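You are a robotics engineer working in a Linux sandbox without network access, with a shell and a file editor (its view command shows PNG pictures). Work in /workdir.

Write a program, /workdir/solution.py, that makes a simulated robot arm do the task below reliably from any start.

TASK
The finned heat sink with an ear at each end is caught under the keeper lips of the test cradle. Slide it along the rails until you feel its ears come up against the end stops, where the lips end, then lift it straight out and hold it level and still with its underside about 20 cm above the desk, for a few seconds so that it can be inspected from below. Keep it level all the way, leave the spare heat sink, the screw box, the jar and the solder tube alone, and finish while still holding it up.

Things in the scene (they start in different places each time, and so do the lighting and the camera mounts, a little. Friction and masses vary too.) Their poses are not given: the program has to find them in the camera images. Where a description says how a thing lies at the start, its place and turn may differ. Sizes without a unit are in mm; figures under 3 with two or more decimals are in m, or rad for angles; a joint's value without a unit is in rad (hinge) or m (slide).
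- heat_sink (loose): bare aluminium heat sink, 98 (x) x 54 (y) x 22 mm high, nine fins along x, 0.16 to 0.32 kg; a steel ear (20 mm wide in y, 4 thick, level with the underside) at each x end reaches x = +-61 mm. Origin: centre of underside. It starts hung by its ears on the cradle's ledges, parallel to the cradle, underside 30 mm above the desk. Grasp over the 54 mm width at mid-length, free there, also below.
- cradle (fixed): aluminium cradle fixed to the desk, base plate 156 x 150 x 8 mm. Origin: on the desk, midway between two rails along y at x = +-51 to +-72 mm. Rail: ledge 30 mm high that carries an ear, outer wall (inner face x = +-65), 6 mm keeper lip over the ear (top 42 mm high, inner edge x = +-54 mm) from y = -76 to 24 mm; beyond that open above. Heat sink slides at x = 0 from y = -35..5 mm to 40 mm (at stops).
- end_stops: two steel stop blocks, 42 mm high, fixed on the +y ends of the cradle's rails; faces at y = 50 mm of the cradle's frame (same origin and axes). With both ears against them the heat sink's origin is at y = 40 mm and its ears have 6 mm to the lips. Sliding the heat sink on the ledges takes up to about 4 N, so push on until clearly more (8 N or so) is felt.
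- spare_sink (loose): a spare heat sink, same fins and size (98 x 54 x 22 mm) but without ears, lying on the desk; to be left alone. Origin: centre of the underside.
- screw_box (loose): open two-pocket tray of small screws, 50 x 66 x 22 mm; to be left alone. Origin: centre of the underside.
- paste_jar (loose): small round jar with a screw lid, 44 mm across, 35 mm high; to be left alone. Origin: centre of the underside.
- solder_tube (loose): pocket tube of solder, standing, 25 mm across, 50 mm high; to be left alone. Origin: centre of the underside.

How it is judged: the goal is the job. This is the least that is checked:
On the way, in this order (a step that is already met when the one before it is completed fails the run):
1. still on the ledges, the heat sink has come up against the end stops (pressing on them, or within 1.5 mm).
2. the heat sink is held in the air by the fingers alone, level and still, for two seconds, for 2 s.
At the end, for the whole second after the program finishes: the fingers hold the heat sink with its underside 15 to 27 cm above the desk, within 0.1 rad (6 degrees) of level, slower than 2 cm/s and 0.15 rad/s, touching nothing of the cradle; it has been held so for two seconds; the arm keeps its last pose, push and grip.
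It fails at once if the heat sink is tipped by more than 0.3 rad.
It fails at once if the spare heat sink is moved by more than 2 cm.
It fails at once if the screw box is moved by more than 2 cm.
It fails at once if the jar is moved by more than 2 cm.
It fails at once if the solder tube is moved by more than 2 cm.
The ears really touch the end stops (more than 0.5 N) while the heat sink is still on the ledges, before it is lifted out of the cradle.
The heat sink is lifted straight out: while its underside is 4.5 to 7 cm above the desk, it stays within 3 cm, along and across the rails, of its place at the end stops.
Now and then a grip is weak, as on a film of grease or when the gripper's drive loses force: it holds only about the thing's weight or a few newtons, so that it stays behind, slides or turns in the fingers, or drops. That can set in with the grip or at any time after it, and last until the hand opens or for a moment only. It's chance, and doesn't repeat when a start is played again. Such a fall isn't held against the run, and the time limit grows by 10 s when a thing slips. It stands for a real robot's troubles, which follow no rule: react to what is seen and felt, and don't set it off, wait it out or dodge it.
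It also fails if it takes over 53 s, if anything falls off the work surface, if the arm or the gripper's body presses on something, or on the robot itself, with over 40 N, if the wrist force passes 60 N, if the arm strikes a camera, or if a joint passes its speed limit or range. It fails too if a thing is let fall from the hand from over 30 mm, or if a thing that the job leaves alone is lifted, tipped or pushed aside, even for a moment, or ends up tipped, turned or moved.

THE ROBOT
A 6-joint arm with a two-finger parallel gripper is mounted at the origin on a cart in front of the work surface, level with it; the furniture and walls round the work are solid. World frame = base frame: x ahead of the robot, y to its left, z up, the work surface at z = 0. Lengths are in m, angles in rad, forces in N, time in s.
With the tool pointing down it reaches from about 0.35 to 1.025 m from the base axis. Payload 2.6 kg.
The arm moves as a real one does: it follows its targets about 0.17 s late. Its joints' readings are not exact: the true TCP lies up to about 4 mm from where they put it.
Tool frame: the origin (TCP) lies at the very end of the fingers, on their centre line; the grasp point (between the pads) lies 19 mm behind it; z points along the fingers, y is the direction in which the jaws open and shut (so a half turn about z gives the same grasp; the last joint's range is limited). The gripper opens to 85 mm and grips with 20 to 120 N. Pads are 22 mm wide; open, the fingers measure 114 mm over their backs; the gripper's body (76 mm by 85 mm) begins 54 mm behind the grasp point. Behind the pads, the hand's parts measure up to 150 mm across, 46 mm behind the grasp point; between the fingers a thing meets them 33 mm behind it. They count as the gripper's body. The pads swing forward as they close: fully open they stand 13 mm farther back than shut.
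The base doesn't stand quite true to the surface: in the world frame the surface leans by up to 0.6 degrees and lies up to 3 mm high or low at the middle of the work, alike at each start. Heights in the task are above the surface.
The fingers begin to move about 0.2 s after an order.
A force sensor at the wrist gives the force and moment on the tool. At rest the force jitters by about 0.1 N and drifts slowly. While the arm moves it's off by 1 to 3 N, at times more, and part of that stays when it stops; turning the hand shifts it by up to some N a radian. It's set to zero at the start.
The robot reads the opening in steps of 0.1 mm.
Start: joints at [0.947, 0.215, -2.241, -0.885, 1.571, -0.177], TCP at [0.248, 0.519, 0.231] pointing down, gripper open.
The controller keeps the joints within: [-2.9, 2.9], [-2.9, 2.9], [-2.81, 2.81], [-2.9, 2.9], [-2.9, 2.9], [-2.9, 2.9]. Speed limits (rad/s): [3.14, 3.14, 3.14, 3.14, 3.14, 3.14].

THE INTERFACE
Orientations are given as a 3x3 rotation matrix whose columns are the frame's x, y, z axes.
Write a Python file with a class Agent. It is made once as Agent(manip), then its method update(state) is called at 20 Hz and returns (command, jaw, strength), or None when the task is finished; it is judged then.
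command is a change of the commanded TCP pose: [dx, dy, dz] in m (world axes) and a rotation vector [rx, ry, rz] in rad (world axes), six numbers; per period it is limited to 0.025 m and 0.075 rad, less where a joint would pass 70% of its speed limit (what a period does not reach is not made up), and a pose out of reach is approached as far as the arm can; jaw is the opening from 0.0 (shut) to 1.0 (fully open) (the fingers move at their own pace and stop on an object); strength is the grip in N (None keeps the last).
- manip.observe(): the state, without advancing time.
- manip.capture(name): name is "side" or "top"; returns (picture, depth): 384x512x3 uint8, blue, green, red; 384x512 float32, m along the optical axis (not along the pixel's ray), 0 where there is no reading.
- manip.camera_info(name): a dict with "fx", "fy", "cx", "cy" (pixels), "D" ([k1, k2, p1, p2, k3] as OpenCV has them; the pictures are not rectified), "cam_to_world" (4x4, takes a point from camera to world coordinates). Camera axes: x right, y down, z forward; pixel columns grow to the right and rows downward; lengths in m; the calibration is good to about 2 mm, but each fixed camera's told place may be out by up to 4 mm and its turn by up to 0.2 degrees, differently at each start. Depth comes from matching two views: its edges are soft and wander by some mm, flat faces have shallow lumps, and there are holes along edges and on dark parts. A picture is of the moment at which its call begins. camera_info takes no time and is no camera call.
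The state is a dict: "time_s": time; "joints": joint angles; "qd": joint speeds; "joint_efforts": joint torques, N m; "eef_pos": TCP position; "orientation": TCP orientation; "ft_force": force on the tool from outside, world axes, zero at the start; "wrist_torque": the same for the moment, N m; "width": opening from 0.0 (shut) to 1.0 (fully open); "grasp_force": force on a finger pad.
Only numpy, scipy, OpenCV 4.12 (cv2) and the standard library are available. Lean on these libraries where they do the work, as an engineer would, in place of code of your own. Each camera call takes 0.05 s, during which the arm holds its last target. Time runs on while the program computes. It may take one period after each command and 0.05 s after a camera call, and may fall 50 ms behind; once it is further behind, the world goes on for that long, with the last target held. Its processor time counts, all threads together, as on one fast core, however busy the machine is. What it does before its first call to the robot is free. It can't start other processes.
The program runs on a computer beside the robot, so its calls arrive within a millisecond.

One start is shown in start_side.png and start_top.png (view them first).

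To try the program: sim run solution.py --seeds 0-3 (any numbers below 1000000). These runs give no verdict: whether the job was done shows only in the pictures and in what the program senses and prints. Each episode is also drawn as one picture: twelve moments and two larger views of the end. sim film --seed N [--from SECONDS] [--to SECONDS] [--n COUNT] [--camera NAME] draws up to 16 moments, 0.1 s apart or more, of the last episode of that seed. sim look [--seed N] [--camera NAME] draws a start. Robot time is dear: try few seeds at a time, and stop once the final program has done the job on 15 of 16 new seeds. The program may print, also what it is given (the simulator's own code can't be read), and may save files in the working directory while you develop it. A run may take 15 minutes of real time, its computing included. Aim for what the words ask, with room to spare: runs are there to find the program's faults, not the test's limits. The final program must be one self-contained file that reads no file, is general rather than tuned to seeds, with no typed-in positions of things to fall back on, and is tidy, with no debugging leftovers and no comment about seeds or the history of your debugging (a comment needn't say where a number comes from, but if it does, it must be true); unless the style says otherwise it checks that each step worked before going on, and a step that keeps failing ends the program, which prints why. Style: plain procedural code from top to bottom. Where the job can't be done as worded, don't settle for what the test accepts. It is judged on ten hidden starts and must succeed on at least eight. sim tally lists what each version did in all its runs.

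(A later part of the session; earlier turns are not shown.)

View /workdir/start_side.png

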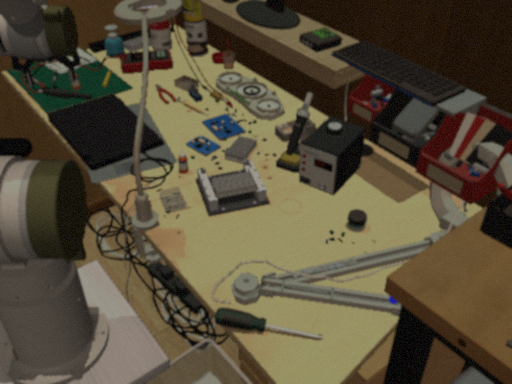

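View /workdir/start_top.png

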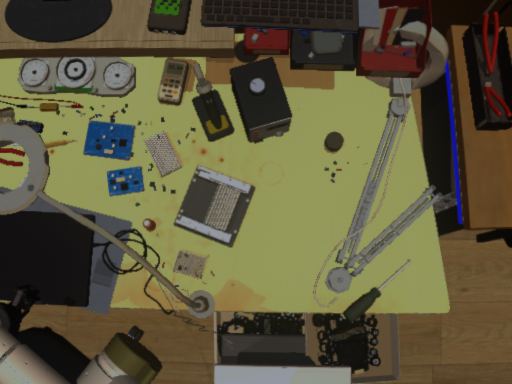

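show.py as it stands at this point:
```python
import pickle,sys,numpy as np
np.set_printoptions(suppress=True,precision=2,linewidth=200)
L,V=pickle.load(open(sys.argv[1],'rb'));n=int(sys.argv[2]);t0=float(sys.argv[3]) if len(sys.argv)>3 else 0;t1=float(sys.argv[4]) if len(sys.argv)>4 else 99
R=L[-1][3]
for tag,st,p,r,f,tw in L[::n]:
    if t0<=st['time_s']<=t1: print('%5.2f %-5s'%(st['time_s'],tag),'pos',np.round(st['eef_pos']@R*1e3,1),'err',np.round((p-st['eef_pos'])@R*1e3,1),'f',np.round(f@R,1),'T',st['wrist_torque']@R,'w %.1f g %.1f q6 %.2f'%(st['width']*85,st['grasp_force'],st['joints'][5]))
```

```bash
cd /workdir; sed -i 's/L,V=pickle.load(open(sys.argv\[1\],.rb.))/L,V=pickle.load(open(sys.argv[1],"rb"))[:2]/' show.py; python3 show.py data/s_33893.pkl 2 6.5 17;echo; python3 show.py data/s_35611.pkl 2 6.5 23; sim film --seed 3 --from 6.4 --to 7.6 --n 6; sim film --help
```

View /workdir/pics/film_14_3.png

View /workdir/pics/film_14_5.png

```text
 6.57 reach_fo pos [ 324.  -321.9  -82.2] err [-0.5  1.4  6. ] f [-0.1 -0.   0.1] T [-0.    0.01  0.  ] w 85.0 g 0.0 q6 0.57
 6.67 reach_fo pos [ 324.  -321.9  -80.6] err [-0.5  1.4  9. ] f [-0.3  0.4  0.1] T [0.01 0.   0.01] w 85.0 g 0.0 q6 0.57
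 6.77 reach_fo pos [ 323.8 -321.8  -77.5] err [-0.3  1.3 11.7] f [ 0.5 -0.6  0.1] T [-0.01  0.01  0.01] w 85.0 g 0.0 q6 0.57
 6.87 reach_fo pos [ 323.5 -321.5  -72.8] err [ 0.   0.9 13.9] f [ 0.1 -0.2 -0.8] T [-0.02  0.01  0.01] w 85.0 g 0.0 q6 0.57
 6.97 reach_fo pos [ 322.8 -321.   -66.7] err [ 0.7  0.5 15.3] f [ 0.1  0.1 -0.2] T [ 0.   -0.01 -0.  ] w 85.0 g 0.0 q6 0.57
 7.07 reach_fo pos [ 321.8 -320.4  -59.6] err [ 1.7 -0.2 15.5] f [-0.3  0.2  0.1] T [0.01 0.01 0.01] w 85.0 g 0.0 q6 0.57
 7.17 reach_fo pos [ 321.5 -320.2  -52.2] err [ 2.  -0.4 15. ] f [ 0.2 -0.1 -0.2] T [-0.01  0.02  0.  ] w 85.0 g 0.0 q6 0.57
 7.27 reach_fo pos [ 321.5 -320.2  -44.8] err [ 2.  -0.4 13.6] f [-0.1  0.4 -0.7] T [0.01 0.02 0.01] w 85.0 g 0.0 q6 0.57
 7.37 reach_fo pos [ 321.4 -320.2  -37.9] err [ 2.  -0.4 11.2] f [-0.7 -0.1  0. ] T [-0.01  0.    0.02] w 85.0 g 0.0 q6 0.57
 7.47 reach_fo pos [ 322.2 -320.6  -32.2] err [1.3 0.  8.7] f [-0.1  0.1  0.2] T [0.01 0.02 0.01] w 85.0 g 0.0 q6 0.57
 7.57 reach_fo pos [ 322.8 -321.   -27.9] err [0.7 0.4 6. ] f [-0.3  0.  -0.2] T [0.01 0.03 0.01] w 85.0 g 0.0 q6 0.57
 7.67 reach_fo pos [ 323.2 -321.2  -25. ] err [0.3 0.7 3.5] f [ 0.  -0.1  0.3] T [-0.01 -0.    0.01] w 85.0 g 0.0 q6 0.57
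 7.77 reach_fo pos [ 323.5 -321.4  -23.4] err [0.  0.8 2. ] f [-0.4  0.   0.4] T [0.   0.   0.01] w 85.0 g 0.0 q6 0.57
 7.87 reach_fo pos [ 323.7 -321.5  -22.9] err [-0.2  1.   1.5] f [-0.5  0.   0.2] T [0.02 0.01 0.01] w 85.0 g 0.0 q6 0.57
 7.97 reach_fo pos [ 323.8 -321.7  -22.9] err [-0.3  1.1  1.4] f [-0.   0.1 -0. ] T [ 0.   -0.01  0.01] w 85.0 g 0.0 q6 0.57
 8.07 grip  pos [ 323.9 -321.7  -22.9] err [-0.4  1.1  1.4] f [-0.3 -0.1  0. ] T [0.   0.01 0.01] w 85.0 g 0.0 q6 0.57
 8.17 grip  pos [ 323.9 -321.7  -22.8] err [-0.4  1.1  1.4] f [0.  0.2 0. ] T [0.01 0.   0.  ] w 85.0 g 0.0 q6 0.57
 8.27 grip  pos [ 323.9 -321.7  -22.7] err [0. 0. 0.] f [-0.2 -0.1 -0. ] T [0.01 0.01 0.  ] w 85.0 g 0.0 q6 0.57
 8.37 grip  pos [ 323.8 -321.6  -22.7] err [ 0.1 -0.  -0.1] f [-0.1 -0.1 -0. ] T [-0.   -0.01  0.01] w 85.0 g 0.0 q6 0.57
 8.47 grip  pos [ 323.8 -321.7  -22.7] err [ 0.  -0.  -0.1] f [ 0.2 -0.1 -0. ] T [ 0.01 -0.01  0.01] w 85.0 g 0.0 q6 0.57
 8.57 grip  pos [ 323.8 -321.6  -22.6] err [ 0.  -0.  -0.1] f [0.2 0.1 0.1] T [ 0.01 -0.01  0.  ] w 72.9 g 0.0 q6 0.57
 8.67 grip  pos [ 323.8 -321.6  -22.6] err [ 0.1 -0.1 -0.1] f [-0.7 -0.2 -0.9] T [-0.13 -0.07 -0.01] w 58.8 g 0.6 q6 0.57
 8.77 grip  pos [ 324.3 -322.   -23.2] err [-0.4  0.4  0.5] f [ 0.8 -0.4 -4.1] T [0.06 0.14 0.  ] w 51.7 g 89.6 q6 0.57
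 8.87 grip  pos [ 324.3 -322.   -23.2] err [-0.4  0.3  0.4] f [ 0.4 -0.1 -5.4] T [-0.09 -0.05  0.04] w 51.7 g 89.7 q6 0.57
 8.97 grip  pos [ 324.3 -321.9  -23.2] err [-0.4  0.3  0.5] f [ 0.5 -0.1 -2.9] T [-0.01 -0.04  0.03] w 51.7 g 89.6 q6 0.57
 9.07 grip  pos [ 324.3 -322.   -23.2] err [-0.4  0.3  0.5] f [ 0.6  0.  -3.2] T [-0.01 -0.03  0.02] w 51.7 g 89.6 q6 0.57
 9.17 slide_to pos [ 324.3 -321.9  -23.2] err [-0.4 -0.7  0.5] f [ 0.3 -0.2 -3.6] T [-0.01 -0.05  0.02] w 51.7 g 89.5 q6 0.57
 9.27 slide_to pos [ 324.3 -322.   -23.2] err [-0.4 -2.7  0.4] f [-0.5  0.4 -4.5] T [-0.12 -0.24  0.04] w 51.7 g 89.5 q6 0.57
 9.37 slide_to pos [ 325.1 -322.5  -23.2] err [-1.1 -4.2  0.4] f [-1.   0.3 -2.1] T [-0.14 -0.29  0.  ] w 51.7 g 89.5 q6 0.57
 9.47 slide_to pos [ 325.9 -323.6  -23.1] err [-2.  -5.1  0. ] f [ -1.    3.1 -11.7] T [-0.71 -0.38  0.01] w 51.7 g 90.4 q6 0.58
 9.57 slide_to pos [ 326.4 -325.3  -23.1] err [-2.4 -5.4 -0.6] f [ -0.7   5.  -19.6] T [-1.14 -0.4  -0.  ] w 51.7 g 91.3 q6 0.58
 9.67 slide_to pos [ 326.5 -327.1  -23.1] err [-2.5 -5.6 -1.1] f [  0.5   3.8 -16.4] T [-0.98 -0.14  0.  ] w 51.7 g 91.2 q6 0.58
 9.77 slide_to pos [ 326.2 -329.   -23.2] err [-2.2 -5.7 -1.1] f [  0.9   3.1 -11.9] T [-0.73 -0.01  0.01] w 51.7 g 90.7 q6 0.59
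 9.87 slide_to pos [ 325.8 -330.9  -23.2] err [-1.8 -5.8 -1.1] f [ 0.3  2.6 -9.5] T [-0.62 -0.01  0.  ] w 51.7 g 90.4 q6 0.59
 9.97 slide_to pos [ 325.7 -332.8  -23.2] err [-1.6 -5.8 -1.1] f [ 0.3  3.1 -9.7] T [-0.61 -0.03 -0.  ] w 51.7 g 90.3 q6 0.60
10.07 slide_to pos [ 325.6 -334.8  -23.2] err [-1.5 -5.8 -1.1] f [ 0.1  3.  -9.9] T [-0.63 -0.06 -0.01] w 51.7 g 90.3 q6 0.60
10.17 slide_to pos [ 325.7 -336.8  -23.2] err [-1.6 -5.8 -1.1] f [ 0.2  2.9 -9.8] T [-0.63 -0.07  0.01] w 51.7 g 90.3 q6 0.60
10.27 slide_to pos [ 325.7 -338.8  -23.2] err [-1.5 -5.8 -1.1] f [ 0.4  3.1 -9.7] T [-0.62 -0.07  0.  ] w 51.7 g 90.3 q6 0.61
10.37 slide_to pos [ 325.7 -340.8  -23.2] err [-1.5 -5.9 -1.1] f [  0.1   3.1 -10.1] T [-0.64 -0.06  0.01] w 51.7 g 90.3 q6 0.61
10.47 slide_to pos [ 325.8 -342.8  -23.2] err [-1.6 -5.8 -1.1] f [ -0.1   3.1 -10. ] T [-0.64 -0.07  0.01] w 51.7 g 90.3 q6 0.61
10.57 slide_to pos [ 325.8 -344.8  -23.2] err [-1.6 -5.6 -1.1] f [  0.1   3.  -10. ] T [-0.65 -0.06  0.01] w 51.7 g 90.3 q6 0.62
10.67 slide_to pos [ 325.8 -346.8  -23.2] err [-1.6 -5.1 -1.1] f [  0.    2.7 -10.3] T [-0.73 -0.11  0.01] w 51.7 g 90.4 q6 0.62
10.77 slide_to pos [ 325.7 -348.5  -23.2] err [-1.5 -4.5 -1.1] f [ -0.6   3.3 -11.2] T [-0.74 -0.24 -0.01] w 51.7 g 90.4 q6 0.62
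10.87 slide_to pos [ 325.7 -350.   -23.2] err [-1.4 -4.  -1.1] f [ -0.8   3.6 -11. ] T [-0.72 -0.19 -0.02] w 51.7 g 90.4 q6 0.63
10.97 slide_to pos [ 325.7 -351.2  -23.2] err [-1.5 -3.5 -1.1] f [ -0.9   3.3 -11.4] T [-0.75 -0.24 -0.03] w 51.7 g 90.4 q6 0.63
11.07 slide_to pos [ 325.7 -352.2  -23.2] err [-1.5 -3.2 -1.1] f [ -0.9   3.8 -11.6] T [-0.76 -0.23 -0.01] w 51.7 g 90.4 q6 0.63
11.17 slide_to pos [ 325.7 -353.   -23.2] err [-1.4 -3.  -1.1] f [ -1.1   3.4 -11.7] T [-0.76 -0.25 -0.  ] w 51.7 g 90.4 q6 0.63
11.27 slide_to pos [ 325.7 -353.6  -23.2] err [-1.4 -2.9 -1.1] f [ -0.8   3.5 -11.9] T [-0.79 -0.27 -0.01] w 51.7 g 90.4 q6 0.63
11.37 slide_to pos [ 325.8 -354.2  -23.2] err [-1.5 -2.9 -1.1] f [ -0.9   3.8 -12.1] T [-0.79 -0.26 -0.  ] w 51.7 g 90.5 q6 0.63
11.47 slide_to pos [ 325.7 -354.8  -23.2] err [-1.4 -2.9 -1.1] f [ -1.1   3.8 -11.9] T [-0.76 -0.28 -0.02] w 51.7 g 90.5 q6 0.63
11.57 slide_to pos [ 325.8 -355.4  -23.2] err [-1.5 -2.9 -1.1] f [ -1.2   3.9 -11.7] T [-0.8  -0.25 -0.01] w 51.7 g 90.5 q6 0.64
11.67 slide_to pos [ 325.8 -356.   -23.2] err [-1.4 -2.9 -1.1] f [ -1.    3.7 -11.9] T [-0.79 -0.28 -0.01] w 51.7 g 90.5 q6 0.64
11.77 slide_to pos [ 325.8 -356.6  -23.2] err [-1.5 -2.9 -1.1] f [ -1.    3.4 -12.3] T [-0.79 -0.27 -0.01] w 51.7 g 90.5 q6 0.64
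11.87 slide_to pos [ 325.8 -357.2  -23.2] err [-1.5 -2.9 -1.1] f [ -0.7   3.3 -12.2] T [-0.79 -0.26 -0.01] w 51.7 g 90.5 q6 0.64
11.97 slide_to pos [ 325.8 -357.8  -23.2] err [-1.5 -2.9 -1.1] f [ -1.    3.4 -12.5] T [-0.8  -0.27 -0.02] w 51.7 g 90.5 q6 0.64
12.07 slide_to pos [ 325.8 -358.4  -23.2] err [-1.5 -2.9 -1.1] f [ -0.7   3.6 -12.1] T [-0.8  -0.28  0.01] w 51.7 g 90.5 q6 0.64
12.17 slide_to pos [ 325.8 -359.   -23.2] err [-1.5 -2.9 -1.1] f [ -1.1   3.1 -11.8] T [-0.81 -0.28 -0.01] w 51.7 g 90.5 q6 0.64
12.27 slide_to pos [ 325.8 -359.6  -23.2] err [-1.5 -2.9 -1.1] f [ -0.7   3.7 -12.4] T [-0.81 -0.28 -0.02] w 51.7 g 90.5 q6 0.64
12.37 slide_to pos [ 325.8 -360.2  -23.2] err [-1.5 -2.9 -1.1] f [ -1.2   3.6 -12.3] T [-0.83 -0.28  0.01] w 51.7 g 90.5 q6 0.64
12.47 slide_to pos [ 325.8 -360.8  -23.2] err [-1.5 -2.9 -1.1] f [ -0.9   4.  -12.4] T [-0.82 -0.29 -0.01] w 51.7 g 90.5 q6 0.65
12.57 slide_to pos [ 325.9 -361.4  -23.2] err [-1.5 -2.9 -1.1] f [ -0.8   3.7 -12.1] T [-0.83 -0.28 -0.  ] w 51.7 g 90.5 q6 0.65
12.67 slide_to pos [ 325.9 -362.   -23.2] err [-1.5 -2.9 -1.1] f [ -1.2   4.1 -12.4] T [-0.83 -0.28  0.01] w 51.7 g 90.5 q6 0.65
12.77 slide_to pos [ 325.9 -362.4  -23.2] err [-1.5 -3.1 -1.1] f [ -1.4   5.2 -13.7] T [-1.1  -0.31 -0.03] w 51.7 g 90.7 q6 0.65
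12.87 slide_to pos [ 325.9 -362.6  -23.2] err [-1.5 -3.6 -1.1] f [ -2.5   8.3 -16.7] T [-1.75 -0.53 -0.18] w 51.7 g 91.1 q6 0.65
12.97 slide_to pos [ 325.9 -362.6  -23.2] err [-1.6 -4.1 -1.1] f [ -2.8  11.6 -18.8] T [-2.36 -0.65 -0.34] w 51.7 g 91.3 q6 0.65
13.07 slide_to pos [ 326.  -362.7  -23.1] err [-1.7 -4.6 -1.1] f [ -3.8  13.7 -20.5] T [-2.79 -0.87 -0.44] w 51.7 g 91.6 q6 0.65
13.17 slide_to pos [ 326.  -362.8  -23.1] err [-1.9 -5.2 -1.1] f [ -4.8  16.3 -23.3] T [-3.26 -1.07 -0.55] w 51.7 g 91.9 q6 0.65
13.27 slide_to pos [ 326.  -362.8  -23.1] err [-2.  -5.8 -1.1] f [ -5.4  18.6 -24.8] T [-3.71 -1.2  -0.67] w 51.7 g 92.1 q6 0.65
13.37 slide_to pos [ 326.  -362.9  -23.1] err [-2.3 -5.8 -1.1] f [ -5.7  21.1 -26.6] T [-4.11 -1.28 -0.76] w 51.7 g 92.3 q6 0.65
13.47 slide_to pos [ 326.  -362.9  -23.1] err [-2.5 -5.3 -1.1] f [ -5.7  23.  -27.3] T [-4.45 -1.29 -0.83] w 51.7 g 92.4 q6 0.65
13.57 slide_to pos [ 326.  -362.9  -23.1] err [-2.7 -4.9 -1.1] f [ -5.6  22.9 -27.2] T [-4.43 -1.23 -0.85] w 51.7 g 92.4 q6 0.65
13.67 slide_to pos [ 326.  -362.9  -23.1] err [-2.8 -4.5 -1.1] f [ -5.   22.9 -27.3] T [-4.43 -1.22 -0.82] w 51.7 g 92.4 q6 0.65
13.77 slide_to pos [ 326.1 -362.9  -23.1] err [-3.  -4.1 -1.1] f [ -5.2  22.8 -27. ] T [-4.45 -1.22 -0.85] w 51.7 g 92.4 q6 0.65
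13.87 slide_to pos [ 326.1 -362.9  -23.1] err [-3.2 -3.7 -1.1] f [ -4.7  22.4 -26.8] T [-4.36 -1.2  -0.63] w 51.7 g 92.2 q6 0.65
13.97 slide_to pos [ 326.1 -363.   -23.1] err [-3.4 -3.3 -1.1] f [ -5.   22.2 -26.9] T [-4.33 -1.21 -0.37] w 51.7 g 92.2 q6 0.65
14.07 back_off pos [ 326.1 -362.9  -23.1] err [-3.4  0.7 -1.1] f [ -5.1  22.1 -26.7] T [-4.28 -1.23 -0.13] w 51.7 g 92.2 q6 0.65
14.17 back_off pos [ 326.  -362.9  -23.2] err [-3.5  4.7 -1.1] f [  3.2  14.6 -11. ] T [-2.89  0.26  0.14] w 51.7 g 90.2 q6 0.65
14.27 back_off pos [ 324.6 -362.7  -23.4] err [-2.   4.6 -0.9] f [-0.2  0.9  2.6] T [-0.21  0.05  0.07] w 51.7 g 88.8 q6 0.64
14.37 back_off pos [ 323.8 -360.8  -24. ] err [0.5 1.6 0.4] f [0.7 0.4 2.2] T [-0.05  0.02 -0.  ] w 51.7 g 88.8 q6 0.63
14.47 lift_out pos [ 323.1 -359.6  -24. ] err [ 2.9 -0.3  0.2] f [-0.6  0.1  2.1] T [-0.02 -0.06  0.02] w 51.7 g 88.8 q6 0.63
14.57 lift_out pos [ 323.5 -359.2  -23.8] err [ 2.5 -0.7 -1.1] f [-0.1 -0.   2.2] T [-0.03 -0.01  0.01] w 51.7 g 88.8 q6 0.63
14.67 lift_out pos [ 324.1 -359.2  -23.7] err [ 1.9 -0.8 -2.4] f [ 0.3 -0.9  1.4] T [0.02 0.02 0.  ] w 51.7 g 88.8 q6 0.63
14.77 lift_out pos [ 324.3 -359.1  -23.2] err [ 1.7 -0.9 -4.1] f [-0.7 -0.  -2.1] T [-0.08 -0.05  0.03] w 51.7 g 89.4 q6 0.63
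14.87 lift_out pos [ 324.2 -358.9  -23.7] err [ 1.8 -1.  -4.9] f [0.2 0.1 2.5] T [-0.02  0.    0.01] w 51.7 g 88.9 q6 0.63
14.97 lift_out pos [ 324.9 -359.4  -25.6] err [ 1.1 -0.6 -4.1] f [-0.2  0.1  1.8] T [0.01 0.02 0.01] w 51.7 g 88.9 q6 0.63
15.07 lift_out pos [ 325.6 -359.9  -27.6] err [ 0.4 -0.1 -3.3] f [-0.5 -0.1  1.9] T [0.02 0.   0.02] w 51.7 g 88.9 q6 0.63
15.17 lift_out pos [ 326.1 -360.3  -29.3] err [-0.1  0.3 -2.8] f [-0.9  0.1  2.3] T [ 0.   -0.12 -0.01] w 51.7 g 88.8 q6 0.63
15.27 lift_out pos [ 326.2 -360.5  -30.6] err [-0.1  0.6 -2.2] f [-2.   0.2  2.7] T [-0.01 -0.39 -0.04] w 51.7 g 88.8 q6 0.63
15.37 lift_out pos [ 326.2 -360.9  -31.8] err [-0.2  0.9 -1.7] f [-3.5 -0.2  2.5] T [-0.05 -0.71 -0.02] w 51.7 g 88.8 q6 0.63
15.47 lift_out pos [ 326.3 -361.1  -32.5] err [-0.2  1.1 -3.3] f [-4.1 -0.   2.6] T [-0.03 -0.89 -0.05] w 51.7 g 88.8 q6 0.63
15.57 lift_out pos [ 326.3 -360.9  -33.6] err [-0.2  1.  -6.2] f [-3.2 -0.6  2.5] T [ 0.   -0.58 -0.04] w 51.7 g 88.8 q6 0.63
15.67 lift_out pos [ 326.7 -360.7  -36.2] err [-0.6  0.8 -8.9] f [ 0.4 -0.7  2.3] T [ 0.02  0.02 -0.01] w 51.7 g 88.8 q6 0.63
15.77 lift_out pos [ 326.6 -360.5  -40.1] err [ -0.6   0.5 -10.7] f [-0.3 -0.9  2. ] T [0.   0.   0.01] w 51.7 g 88.8 q6 0.63
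15.87 lift_out pos [ 326.4 -360.3  -45.1] err [ -0.3   0.4 -10.9] f [-0.3 -0.4  1.9] T [ 0.   -0.    0.02] w 51.7 g 88.8 q6 0.63
15.97 lift_out pos [ 326.3 -360.3  -50.6] err [-0.3  0.3 -9.4] f [0.8 0.2 2.1] T [ 0.01  0.01 -0.  ] w 51.7 g 88.8 q6 0.63
16.07 lift_out pos [ 326.3 -360.3  -55.7] err [-0.2  0.3 -6.6] f [-0.  -0.3  2.1] T [0.01 0.01 0.  ] w 51.7 g 88.8 q6 0.63
16.17 lift_out pos [ 326.3 -360.3  -59.7] err [-0.2  0.3 -3.4] f [0.  0.1 2.2] T [0. 0. 0.] w 51.7 g 88.8 q6 0.63
16.27 lift_out pos [ 326.2 -360.2  -62. ] err [-0.2  0.3 -1.1] f [0.5 0.1 2.3] T [ 0.01 -0.    0.01] w 51.7 g 88.8 q6 0.63
16.37 lift_out pos [ 326.  -360.1  -62.8] err [-0.   0.1 -0.3] f [0.2 0.  2.1] T [0.02 0.02 0.01] w 51.7 g 88.8 q6 0.63
16.47 lift_out pos [ 325.9 -360.   -62.8] err [ 0.2  0.  -0.3] f [0.2 0.1 2.5] T [0.01 0.01 0.02] w 51.7 g 88.8 q6 0.63
16.62 lift_out pos [ 325.8 -359.9  -62.8] err [ 0.2 -0.  -0.9] f [-0.1 -0.   2.6] T [-0.    0.    0.02] w 51.7 g 88.8 q6 0.63
16.72 lift_out pos [ 325.8 -359.9  -62.8] err [ 0.2 -0.  -2.4] f [ 0.3 -0.1  2.4] T [ 0.    0.01 -0.  ] w 51.7 g 88.8 q6 0.63
16.82 lift_out pos [ 325.9 -359.9  -63.4] err [ 0.2 -0.  -5. ] f [0.  0.4 2.5] T [ 0.01  0.01 -0.  ] w 51.7 g 88.8 q6 0.63
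16.92 lift_out pos [ 325.8 -359.9  -65. ] err [ 0.2 -0.1 -8.3] f [0.5 0.4 1.9] T [ 0.01  0.   -0.02] w 51.7 g 88.8 q6 0.63

 6.58 reach_fo pos [ 465.1 -242.7  -80.4] err [2.4 3.1 6. ] f [-0.3  0.1 -0.3] T [ 0.06 -0.02  0.01] w 85.0 g 0.0 q6 0.29
 6.68 reach_fo pos [ 465.1 -242.6  -78.7] err [2.4 3.  8.9] f [-0.1  0.2 -0.2] T [ 0.07 -0.01  0.02] w 85.0 g 0.0 q6 0.29
 6.78 reach_fo pos [ 464.9 -242.6  -75.6] err [ 2.5  3.  11.7] f [-0.2  0.   0.1] T [ 0.04 -0.01  0.02] w 85.0 g 0.0 q6 0.29
 6.88 reach_fo pos [ 464.5 -242.4  -70.9] err [ 2.9  2.8 13.9] f [ 0.2 -0.4 -0.1] T [0.06 0.   0.01] w 85.0 g 0.0 q6 0.29
 6.98 reach_fo pos [ 463.8 -242.2  -64.8] err [ 3.6  2.6 15.2] f [ 0.9 -0.5 -0.2] T [ 0.08 -0.    0.04] w 85.0 g 0.0 q6 0.29
 7.08 reach_fo pos [ 462.8 -241.9  -57.6] err [ 4.6  2.3 15.4] f [ 0.2 -0.1  0.4] T [0.06 0.01 0.02] w 85.0 g 0.0 q6 0.29
 7.18 reach_fo pos [ 462.8 -241.9  -50.3] err [ 4.6  2.3 15. ] f [ 0.5 -0.1  0. ] T [ 0.06 -0.01  0.02] w 85.0 g 0.0 q6 0.29
 7.28 reach_fo pos [ 463.7 -242.2  -43.4] err [ 3.7  2.6 14. ] f [ 0.5 -0.4 -0.1] T [ 0.08 -0.02  0.03] w 85.0 g 0.0 q6 0.29
 7.38 reach_fo pos [ 464.2 -242.3  -36.7] err [ 3.3  2.7 11.9] f [-0.1  0.3  0.3] T [ 0.07 -0.01  0.03] w 85.0 g 0.0 q6 0.29
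 7.48 reach_fo pos [ 464.4 -242.4  -30.9] err [3.  2.8 9.2] f [-0.3  0.5 -0.2] T [ 0.05 -0.01  0.03] w 85.0 g 0.0 q6 0.29
 7.58 reach_fo pos [ 464.5 -242.4  -26.4] err [2.9 2.8 6.3] f [-0.3  0.1  0.4] T [ 0.06 -0.02  0.02] w 85.0 g 0.0 q6 0.29
 7.68 reach_fo pos [ 464.6 -242.5  -23.4] err [2.8 2.9 3.7] f [0.2 0.1 0.4] T [ 0.05 -0.01  0.02] w 85.0 g 0.0 q6 0.29
 7.78 reach_fo pos [ 464.7 -242.5  -21.7] err [2.7 2.9 2.1] f [ 0.1 -0.2  0.1] T [0.07 0.01 0.02] w 85.0 g 0.0 q6 0.29
 7.88 reach_fo pos [ 464.8 -242.5  -21.1] err [2.6 2.9 1.5] f [ 0.7 -0.5  0.1] T [0.07 0.   0.02] w 85.0 g 0.0 q6 0.29
 7.98 reach_fo pos [ 465.  -242.6  -21.1] err [2.5 3.  1.5] f [ 0.1 -0.7  0.1] T [ 0.08 -0.    0.03] w 85.0 g 0.0 q6 0.29
 8.08 grip  pos [ 464.9 -242.6  -21.1] err [2.5 3.  1.5] f [ 0.1 -0.4  0.1] T [ 0.09 -0.01  0.03] w 85.0 g 0.0 q6 0.29
< truncated lines 122-153 >
... -0.38  0.03] w 51.7 g 90.9 q6 0.36
11.38 slide_to pos [ 466.9 -281.5  -21.4] err [-1.8 -5.3 -1. ] f [ -2.3   4.3 -17.8] T [-0.6  -0.39  0.02] w 51.7 g 90.9 q6 0.37
11.48 slide_to pos [ 467.  -283.2  -21.4] err [-1.8 -4.7 -1. ] f [ -1.4   4.  -17.1] T [-0.61 -0.4   0.03] w 51.7 g 90.9 q6 0.37
11.58 slide_to pos [ 467.  -284.7  -21.4] err [-1.8 -4.2 -1. ] f [ -1.6   4.7 -17.4] T [-0.62 -0.39  0.03] w 51.7 g 91.0 q6 0.37
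11.68 slide_to pos [ 467.  -286.   -21.4] err [-1.8 -3.7 -1. ] f [ -1.4   4.5 -17.7] T [-0.63 -0.39  0.04] w 51.7 g 91.0 q6 0.38
11.78 slide_to pos [ 467.  -286.9  -21.4] err [-1.8 -3.3 -1. ] f [ -1.4   4.7 -17.8] T [-0.62 -0.41  0.03] w 51.7 g 91.0 q6 0.38
11.88 slide_to pos [ 467.  -287.6  -21.4] err [-1.8 -3.3 -1. ] f [ -2.1   5.5 -18.6] T [-0.78 -0.45  0.05] w 51.7 g 91.1 q6 0.38
11.98 slide_to pos [ 466.9 -288.4  -21.4] err [-1.7 -3.1 -1. ] f [ -2.2   5.  -19. ] T [-0.71 -0.55 -0.01] w 51.7 g 91.2 q6 0.38
12.08 slide_to pos [ 466.9 -289.   -21.4] err [-1.7 -3.1 -1. ] f [ -2.5   5.2 -19.1] T [-0.73 -0.62  0.01] w 51.7 g 91.2 q6 0.38
12.18 slide_to pos [ 466.8 -289.6  -21.4] err [-1.7 -3.1 -1. ] f [ -2.7   5.  -19.4] T [-0.71 -0.65  0.01] w 51.7 g 91.2 q6 0.38
12.28 slide_to pos [ 466.8 -290.2  -21.4] err [-1.7 -3.1 -1. ] f [ -2.8   5.  -19.2] T [-0.72 -0.6   0.02] w 51.7 g 91.2 q6 0.38
12.38 slide_to pos [ 466.8 -290.8  -21.4] err [-1.7 -3.1 -1. ] f [ -2.3   5.  -19.6] T [-0.7  -0.6   0.02] w 51.7 g 91.2 q6 0.38
12.48 slide_to pos [ 466.8 -291.4  -21.4] err [-1.8 -3.1 -1. ] f [ -2.5   4.7 -18.6] T [-0.67 -0.55  0.01] w 51.7 g 91.2 q6 0.39
12.58 slide_to pos [ 466.8 -292.   -21.4] err [-1.8 -3.1 -1. ] f [ -2.    4.8 -18.5] T [-0.67 -0.53  0.01] w 51.7 g 91.2 q6 0.39
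12.68 slide_to pos [ 466.8 -292.6  -21.4] err [-1.8 -3.  -1. ] f [ -1.8   4.7 -18.6] T [-0.67 -0.51  0.01] w 51.7 g 91.2 q6 0.39
12.78 slide_to pos [ 466.8 -293.2  -21.4] err [-1.7 -3.  -1. ] f [ -2.    5.  -18.9] T [-0.68 -0.51  0.01] w 51.7 g 91.2 q6 0.39
12.88 slide_to pos [ 466.8 -293.8  -21.4] err [-1.8 -3.  -1. ] f [ -2.1   4.8 -18.7] T [-0.66 -0.51  0.  ] w 51.7 g 91.2 q6 0.39
12.98 slide_to pos [ 466.8 -294.4  -21.4] err [-1.8 -3.1 -1. ] f [ -2.2   4.9 -19.3] T [-0.67 -0.52  0.02] w 51.7 g 91.2 q6 0.39
13.08 slide_to pos [ 466.8 -295.   -21.4] err [-1.8 -3.  -1. ] f [ -2.5   4.8 -18.9] T [-0.68 -0.53  0.01] w 51.7 g 91.2 q6 0.39
13.18 slide_to pos [ 466.8 -295.6  -21.5] err [-1.8 -3.  -1. ] f [ -1.9   4.8 -18.9] T [-0.66 -0.51  0.02] w 51.7 g 91.2 q6 0.39
13.28 slide_to pos [ 466.8 -296.3  -21.4] err [-1.8 -3.  -1. ] f [ -2.3   4.5 -19.2] T [-0.66 -0.49  0.  ] w 51.7 g 91.2 q6 0.39
13.38 slide_to pos [ 466.8 -296.8  -21.4] err [-1.8 -3.  -1. ] f [ -2.5   4.6 -18.9] T [-0.64 -0.49  0.02] w 51.7 g 91.2 q6 0.39
13.48 slide_to pos [ 466.8 -297.4  -21.4] err [-1.8 -3.  -1. ] f [ -2.1   4.7 -18.6] T [-0.65 -0.47  0.01] w 51.7 g 91.2 q6 0.40
13.58 slide_to pos [ 466.8 -298.1  -21.5] err [-1.8 -3.  -0.9] f [ -1.9   4.4 -18.5] T [-0.66 -0.42  0.02] w 51.7 g 91.2 q6 0.40
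13.68 slide_to pos [ 466.8 -298.7  -21.4] err [-1.8 -3.  -1. ] f [ -2.1   4.4 -18.6] T [-0.62 -0.43  0.01] w 51.7 g 91.2 q6 0.40
13.78 slide_to pos [ 466.9 -299.3  -21.5] err [-1.9 -3.  -0.9] f [ -1.9   4.7 -18.6] T [-0.64 -0.43  0.02] w 51.7 g 91.2 q6 0.40
13.88 slide_to pos [ 466.8 -299.9  -21.5] err [-1.8 -3.  -0.9] f [ -1.9   4.7 -18.7] T [-0.66 -0.44  0.02] w 51.7 g 91.2 q6 0.40
13.98 slide_to pos [ 466.8 -300.4  -21.4] err [-1.8 -3.  -1. ] f [ -1.9   4.8 -19. ] T [-0.64 -0.44  0.02] w 51.7 g 91.2 q6 0.40
14.08 slide_to pos [ 466.9 -301.1  -21.5] err [-1.9 -3.  -0.9] f [ -1.6   4.6 -18.9] T [-0.67 -0.45  0.03] w 51.7 g 91.2 q6 0.40
14.18 slide_to pos [ 466.9 -301.7  -21.5] err [-1.8 -3.  -0.9] f [ -2.    4.9 -18.8] T [-0.65 -0.47  0.04] w 51.7 g 91.2 q6 0.40
14.28 slide_to pos [ 466.9 -302.3  -21.5] err [-1.8 -3.  -0.9] f [ -1.9   4.9 -18.7] T [-0.65 -0.47  0.02] w 51.7 g 91.2 q6 0.40
14.38 slide_to pos [ 466.9 -302.9  -21.5] err [-1.8 -3.  -0.9] f [ -2.1   4.8 -19. ] T [-0.66 -0.47  0.03] w 51.7 g 91.2 q6 0.40
14.48 slide_to pos [ 466.9 -303.5  -21.5] err [-1.8 -3.  -0.9] f [ -1.7   4.6 -18.9] T [-0.65 -0.46  0.04] w 51.7 g 91.2 q6 0.41
14.58 slide_to pos [ 466.9 -303.7  -21.4] err [-1.9 -3.4 -1. ] f [ -3.    7.  -21.1] T [-1.14 -0.72 -0.05] w 51.7 g 91.5 q6 0.41
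14.68 slide_to pos [ 466.9 -303.8  -21.4] err [-2.  -3.9 -1. ] f [ -4.2   9.7 -23. ] T [-1.68 -0.92 -0.19] w 51.7 g 91.8 q6 0.41
14.78 slide_to pos [ 466.9 -303.8  -21.4] err [-2.2 -4.5 -1. ] f [ -5.   12.1 -24.5] T [-2.05 -1.09 -0.23] w 51.7 g 92.0 q6 0.41
14.88 slide_to pos [ 466.9 -303.8  -21.5] err [-2.4 -5.1 -0.9] f [ -5.8  13.6 -26. ] T [-2.43 -1.26 -0.33] w 51.7 g 92.2 q6 0.41
14.98 slide_to pos [ 466.9 -303.8  -21.5] err [-2.7 -5.6 -0.9] f [ -5.6  15.6 -26.8] T [-2.77 -1.29 -0.41] w 51.7 g 92.4 q6 0.41
15.08 slide_to pos [ 467.  -303.8  -21.5] err [-2.9 -6.2 -0.9] f [ -5.7  17.7 -27.7] T [-3.12 -1.33 -0.47] w 51.7 g 92.5 q6 0.41
15.18 slide_to pos [ 467.  -303.9  -21.5] err [-3.1 -6.8 -0.9] f [ -6.   19.4 -28.3] T [-3.44 -1.37 -0.56] w 51.7 g 92.6 q6 0.41
15.28 slide_to pos [ 467.  -303.9  -21.5] err [-3.3 -6.9 -0.9] f [ -5.5  20.7 -29.1] T [-3.77 -1.36 -0.61] w 51.7 g 92.7 q6 0.41
15.38 slide_to pos [ 467.  -303.9  -21.5] err [-3.5 -6.5 -0.9] f [ -5.1  21.7 -29. ] T [-3.99 -1.31 -0.69] w 51.7 g 92.8 q6 0.41
15.48 slide_to pos [ 467.  -303.9  -21.5] err [-3.7 -6.1 -0.9] f [ -5.4  22.1 -29. ] T [-4.02 -1.28 -0.68] w 51.7 g 92.8 q6 0.41
15.58 back_off pos [ 467.  -303.9  -21.5] err [-3.8 -2.1 -0.9] f [ -5.2  21.8 -28.9] T [-4.02 -1.27 -0.68] w 51.7 g 92.8 q6 0.41
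15.68 back_off pos [ 467.  -304.   -21.5] err [-3.8  2.  -0.9] f [ -4.2  21.5 -28.1] T [-3.9  -1.1  -0.64] w 51.7 g 92.7 q6 0.41
15.78 back_off pos [ 467.  -304.   -21.5] err [-3.8  5.1 -0.9] f [  0.2  11.3 -20.6] T [-1.9  -0.2  -0.35] w 51.7 g 91.5 q6 0.41
15.88 back_off pos [ 466.1 -303.8  -21.5] err [-2.9  4.8 -0.9] f [  2.6   0.2 -12.3] T [0.37 0.3  0.03] w 51.7 g 90.3 q6 0.40
15.98 back_off pos [ 465.3 -302.6  -21.5] err [-2.1  2.8 -0.9] f [  0.6  -1.6 -12.1] T [0.66 0.08 0.02] w 51.7 g 90.3 q6 0.40
16.08 back_off pos [ 465.2 -302.2  -21.5] err [1.8 1.3 0. ] f [  0.7  -1.7 -12.5] T [0.61 0.06 0.02] w 51.7 g 90.3 q6 0.40
16.18 lift_out pos [ 465.2 -302.2  -21.5] err [ 1.8  1.3 -1.2] f [  0.6  -1.8 -12.3] T [0.63 0.05 0.02] w 51.7 g 90.3 q6 0.40
16.28 put_back pos [ 465.5 -302.3  -21.5] err [-0.2  0.1 -0. ] f [ -3.4   1.3 -14.8] T [ 0.03 -0.72 -0.  ] w 51.7 g 90.6 q6 0.40
16.38 put_back pos [ 466.  -302.4  -21.5] err [ 0.1  0.8 -0. ] f [ -2.6   1.6 -13.8] T [ 0.02 -0.6   0.02] w 51.7 g 90.6 q6 0.40
16.48 put_back pos [ 466.  -302.4  -21.5] err [ 1.   1.4 -0. ] f [ -3.    1.5 -13.9] T [ 0.02 -0.61  0.04] w 51.7 g 90.6 q6 0.40
16.58 put_back pos [ 466.2 -302.4  -21.5] err [0. 0. 0.] f [ -2.4   1.7 -12.3] T [ 0.01 -0.62  0.02] w 51.7 g 90.5 q6 0.40
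16.68 release pos [ 466.5 -302.5  -21.5] err [-0.3  0.1 -0. ] f [ -2.4   1.3 -12.2] T [-0.02 -0.63  0.02] w 51.7 g 90.4 q6 0.40
16.78 release pos [ 466.7 -302.6  -21.5] err [-0.5  0.2  0. ] f [ -2.5   1.5 -12.3] T [-0.03 -0.61  0.01] w 51.7 g 90.4 q6 0.40
16.88 release pos [ 465.8 -302.   -20.1] err [ 0.5 -0.4 -1.4] f [-0.6  0.2 -0.2] T [ 0.06 -0.01  0.03] w 57.4 g 0.0 q6 0.40
16.98 release pos [ 465.9 -302.2  -20.3] err [ 0.4 -0.2 -1.2] f [ 0.4  0.3 -1.5] T [0.09 0.04 0.02] w 71.6 g 0.0 q6 0.40
17.08 release pos [ 465.2 -301.8  -19.6] err [ 1.  -0.6 -1.9] f [-0.5  0.3  0.3] T [ 0.05 -0.04  0.02] w 76.0 g 0.0 q6 0.40
17.18 release pos [ 465.4 -301.9  -19.9] err [ 0.8 -0.5 -1.6] f [-0.6  0.4 -0.2] T [ 0.06 -0.03  0.04] w 76.0 g 0.0 q6 0.40
17.28 release pos [ 465.6 -302.   -20. ] err [ 0.7 -0.4 -1.5] f [-0.1  0.3 -0.9] T [0.06 0.   0.03] w 76.0 g 0.0 q6 0.40
17.38 grip  pos [ 465.4 -301.9  -19.7] err [ 0.9 -0.6 -1.7] f [-0.4  0.4 -0.1] T [ 0.06 -0.01  0.02] w 76.0 g 0.0 q6 0.40
17.48 grip  pos [ 465.6 -302.2  -20.3] err [ 0.7 -0.2 -1.2] f [ 0.   0.4 -0.2] T [ 0.07 -0.02  0.03] w 76.0 g 0.0 q6 0.40
17.58 grip  pos [ 465.9 -302.3  -20.9] err [-0.1  0.   0.2] f [-0.  -0.2 -0. ] T [ 0.07 -0.01  0.02] w 76.0 g 0.0 q6 0.40
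17.68 grip  pos [ 466.  -302.4  -21.2] err [-0.2  0.1  0.5] f [ 0.3 -0.3 -0.1] T [ 0.07 -0.01  0.03] w 76.0 g 0.0 q6 0.40
17.78 grip  pos [ 466.1 -302.4  -21.3] err [-0.3  0.1  0.7] f [ 0.2 -0.1  0.2] T [ 0.07 -0.01  0.03] w 70.3 g 0.0 q6 0.40
17.88 grip  pos [ 466.  -302.3  -21.3] err [-0.2  0.1  0.6] f [-0.  -0.1  0. ] T [ 0.08 -0.01  0.01] w 56.0 g 0.0 q6 0.40
17.98 grip  pos [ 466.4 -302.6  -21.8] err [-0.6  0.3  1.1] f [ 1.  -0.5 -6.9] T [0.2  0.13 0.  ] w 51.7 g 90.2 q6 0.40
18.08 grip  pos [ 466.4 -302.6  -21.8] err [-0.6  0.3  1.1] f [ 0.3  0.2 -2.6] T [ 0.02 -0.07  0.02] w 51.7 g 89.9 q6 0.40
18.18 grip  pos [ 466.4 -302.6  -21.8] err [-0.6  0.3  1.1] f [-0.   0.8 -4.6] T [-0.02 -0.11  0.02] w 51.7 g 89.9 q6 0.40
18.28 grip  pos [ 466.4 -302.6  -21.8] err [-0.6  0.3  1.1] f [ 0.4  0.3 -3.6] T [ 0.01 -0.08  0.04] w 51.7 g 89.9 q6 0.40
18.38 grip  pos [ 466.4 -302.6  -21.8] err [-0.6  0.3  1.1] f [ 0.2  0.4 -4. ] T [ 0.01 -0.09  0.  ] w 51.7 g 89.9 q6 0.40
18.48 slide_to pos [ 466.4 -302.6  -21.8] err [-0.6 -0.3  1.1] f [ 0.3  0.4 -3.8] T [ 0.02 -0.09  0.01] w 51.7 g 89.9 q6 0.40
18.58 slide_to pos [ 466.4 -302.6  -21.8] err [-0.6 -0.9  1.1] f [ 0.5  0.4 -4.2] T [-0.   -0.08  0.02] w 51.7 g 89.9 q6 0.40
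18.68 slide_to pos [ 466.6 -302.7  -21.8] err [-0.7 -1.4  1. ] f [-1.2  1.  -4.9] T [-0.09 -0.3   0.02] w 51.7 g 89.9 q6 0.40
18.78 slide_to pos [ 466.6 -302.7  -21.8] err [-0.9 -1.9  0.7] f [-4.6  2.6 -8.9] T [-0.39 -0.96  0.04] w 51.7 g 90.4 q6 0.40
18.88 slide_to pos [ 466.6 -303.   -21.8] err [-1.1 -2.3  0.4] f [-3.9  3.1 -7.9] T [-0.46 -0.79  0.04] w 51.7 g 90.5 q6 0.40
18.98 slide_to pos [ 466.6 -303.5  -21.8] err [-1.  -2.4  0.3] f [-0.5  1.7 -2.9] T [-0.16 -0.17  0.04] w 51.7 g 89.9 q6 0.40
19.08 slide_to pos [ 466.5 -303.8  -21.8] err [-1.  -2.6  0.3] f [ 0.7  3.3 -1.3] T [-0.49  0.02  0.  ] w 51.7 g 89.5 q6 0.40
19.18 slide_to pos [ 466.5 -303.9  -21.8] err [-1.  -3.2  0.3] f [ 0.   7.1 -2.2] T [-1.3  -0.01 -0.13] w 51.7 g 89.7 q6 0.40
19.28 slide_to pos [ 466.5 -303.9  -21.8] err [-1.  -3.8  0.3] f [-0.7 11.  -4.3] T [-2.   -0.22 -0.14] w 51.7 g 89.9 q6 0.40
19.38 slide_to pos [ 466.5 -303.9  -21.8] err [-1.  -4.4  0.1] f [-2.  14.  -6.8] T [-2.57 -0.48 -0.19] w 51.7 g 90.2 q6 0.40
19.48 slide_to pos [ 466.6 -303.9  -21.8] err [-1.  -4.9 -0.1] f [-3.1 15.9 -8.4] T [-2.96 -0.7  -0.24] w 51.7 g 90.4 q6 0.40
19.58 slide_to pos [ 466.6 -303.9  -21.8] err [-1.1 -5.1 -0.3] f [-3.2 17.4 -8.2] T [-3.26 -0.71 -0.26] w 51.7 g 90.4 q6 0.40
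19.68 slide_to pos [ 466.6 -303.9  -21.8] err [-1.1 -4.7 -0.3] f [-2.4 18.3 -6.9] T [-3.45 -0.54 -0.27] w 51.7 g 90.2 q6 0.40
19.78 slide_to pos [ 466.5 -303.9  -21.8] err [-1.1 -4.4 -0.3] f [-1.5 17.4 -4.8] T [-3.33 -0.31 -0.28] w 51.7 g 90.1 q6 0.40
19.88 back_off pos [ 466.5 -303.9  -21.8] err [-1.1 -0.4 -0.3] f [-1.  17.5 -4.3] T [-3.32 -0.25 -0.28] w 51.7 g 90.0 q6 0.40
19.98 back_off pos [ 466.5 -303.9  -21.8] err [-1.2  3.6 -0.3] f [-1.1 17.2 -4.1] T [-3.32 -0.27 -0.29] w 51.7 g 90.0 q6 0.40
20.08 back_off pos [ 466.5 -303.9  -21.8] err [-1.2  5.  -0.3] f [-0.2  9.4 -2. ] T [-1.73 -0.03 -0.03] w 51.7 g 89.6 q6 0.40
20.18 back_off pos [ 465.8 -303.7  -22. ] err [-0.4  4.8 -0.2] f [0.  0.2 2. ] T [ 0.05 -0.03  0.04] w 51.7 g 89.1 q6 0.39
20.28 back_off pos [ 465.3 -302.2  -22.2] err [0.6 2.  0.3] f [0.2 0.5 2. ] T [ 0.03 -0.02  0.01] w 51.7 g 89.1 q6 0.39
20.38 lift_out pos [ 465.3 -301.4  -22.4] err [ 1.3  0.5 -0. ] f [0.1 0.  2.6] T [ 0.05 -0.03  0.01] w 51.7 g 89.1 q6 0.39
20.48 lift_out pos [ 465.3 -301.4  -22.5] err [ 1.2  0.5 -1.2] f [0.4 0.1 2.1] T [ 0.05 -0.02  0.03] w 51.7 g 89.1 q6 0.39
20.58 lift_out pos [ 465.5 -301.4  -22.9] err [ 1.   0.5 -1.9] f [0.  0.7 2.7] T [ 0.04 -0.07  0.04] w 51.7 g 89.1 q6 0.39
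20.68 lift_out pos [ 466.7 -301.7  -24.9] err [-0.1  0.8 -1.2] f [-1.5  0.6  1.8] T [ 0.04 -0.36  0.  ] w 51.7 g 89.1 q6 0.39
20.78 lift_out pos [ 466.7 -301.6  -25.8] err [-0.1  0.7 -1.4] f [-1.1  0.4  2.7] T [ 0.05 -0.24  0.01] w 51.7 g 89.1 q6 0.39
20.88 lift_out pos [ 466.7 -301.6  -26.8] err [-0.1  0.6 -1.6] f [-2.   0.2  2.6] T [ 0.06 -0.42  0.01] w 51.7 g 89.1 q6 0.39
20.98 lift_out pos [ 466.7 -301.6  -27.9] err [-0.2  0.7 -1.7] f [-2.9  0.2  2.8] T [ 0.06 -0.61 -0.01] w 51.7 g 89.1 q6 0.39
21.08 lift_out pos [ 466.7 -301.7  -29. ] err [-0.2  0.8 -1.8] f [-4.4  0.3  3.1] T [ 0.03 -0.86 -0.02] w 51.7 g 89.0 q6 0.39
21.18 lift_out pos [ 466.8 -301.9  -30.1] err [-0.2  0.9 -1.3] f [-5.3  0.3  3.1] T [ 0.03 -1.13 -0.05] w 51.7 g 89.0 q6 0.39
21.28 lift_out pos [ 466.8 -302.   -31.3] err [-0.3  1.1 -0.9] f [-5.8 -0.   3.4] T [ 0.05 -1.19 -0.06] w 51.7 g 89.0 q6 0.39
21.38 lift_out pos [ 466.8 -302.   -32.1] err [-0.3  1.  -2.4] f [-5.1 -0.1  3.3] T [ 0.09 -1.12 -0.08] w 51.7 g 89.0 q6 0.39
21.48 lift_out pos [ 466.9 -301.9  -33.2] err [-0.4  1.  -5.4] f [-4.5 -0.3  3.2] T [ 0.08 -0.9  -0.05] w 51.7 g 89.0 q6 0.39
21.58 lift_out pos [ 468.7 -301.6  -36.6] err [-2.2  0.7 -7.2] f [-0.5  0.3  1.5] T [0.06 0.01 0.02] w 51.7 g 89.0 q6 0.39
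21.68 lift_out pos [ 468.  -301.3  -39.9] err [-1.4  0.4 -9.5] f [-0.4 -0.1  2.3] T [ 0.06 -0.06  0.02] w 51.7 g 89.0 q6 0.39
21.78 lift_out pos [ 467.7 -301.1  -44.8] err [-1.1  0.2 -9.9] f [-0.3  0.2  2.5] T [ 0.06 -0.03  0.03] w 51.7 g 89.0 q6 0.39
21.88 lift_out pos [ 467.5 -301.1  -50.3] err [-1.   0.2 -8.4] f [-0.3  0.7  2.3] T [ 0.04 -0.05  0.  ] w 51.7 g 89.0 q6 0.39
21.98 lift_out pos [ 467.5 -301.1  -55.4] err [-1.   0.2 -5.7] f [-0.2 -0.1  1.5] T [ 0.08 -0.03  0.04] w 51.7 g 89.0 q6 0.39
22.08 lift_out pos [ 467.4 -301.1  -59.3] err [-0.9  0.2 -2.5] f [-0.3  0.2  1.8] T [ 0.05 -0.02  0.03] w 51.7 g 89.0 q6 0.39
22.18 lift_out pos [ 467.3 -301.   -61.6] err [-0.8  0.1 -0.3] f [-0.1 -0.3  2.3] T [ 0.05 -0.04  0.02] w 51.7 g 89.0 q6 0.39
22.28 lift_out pos [ 467.2 -300.9  -62.3] err [-0.6  0.   0.5] f [ 0.1 -0.3  2.5] T [ 0.08 -0.03  0.02] w 51.7 g 89.0 q6 0.39
22.38 lift_out pos [ 467.  -300.9  -62.3] err [-0.4 -0.   0.5] f [ 0.5 -0.2  2.2] T [ 0.07 -0.03  0.03] w 51.7 g 89.0 q6 0.39
22.53 lift_out pos [ 466.9 -300.8  -62.3] err [-0.4 -0.1  0. ] f [ 0.  -0.4  2.5] T [ 0.07 -0.03  0.03] w 51.7 g 89.0 q6 0.39
22.63 lift_out pos [ 466.9 -300.8  -62.4] err [-0.4 -0.1 -1.5] f [-0.1  0.1  2.3] T [ 0.06 -0.04  0.03] w 51.7 g 89.0 q6 0.39
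22.73 lift_out pos [ 467.  -300.7  -63. ] err [-0.5 -0.2 -4.1] f [0.1 0.1 2.3] T [ 0.06 -0.03  0.01] w 51.7 g 89.0 q6 0.39
22.83 lift_out pos [ 467.  -300.7  -64.7] err [-0.5 -0.2 -7.4] f [0.2 0.4 2.6] T [ 0.07 -0.    0.02] w 51.7 g 89.0 q6 0.39
22.93 lift_out pos [ 466.7 -300.6  -67.7] err [ -0.2  -0.3 -11.3] f [0.  0.4 3.2] T [ 0.06 -0.02  0.04] w 51.7 g 89.0 q6 0.39
picture: /workdir/pics/part_0_3.png
usage: sim film [-h] [--seed SEED] [--from START] [--to STOP] [--n N]
                [--camera CAMERA]

options:
  -h, --help       show this help message and exit
  --seed SEED
  --from START
  --to STOP
  --n N
  --camera CAMERA
```

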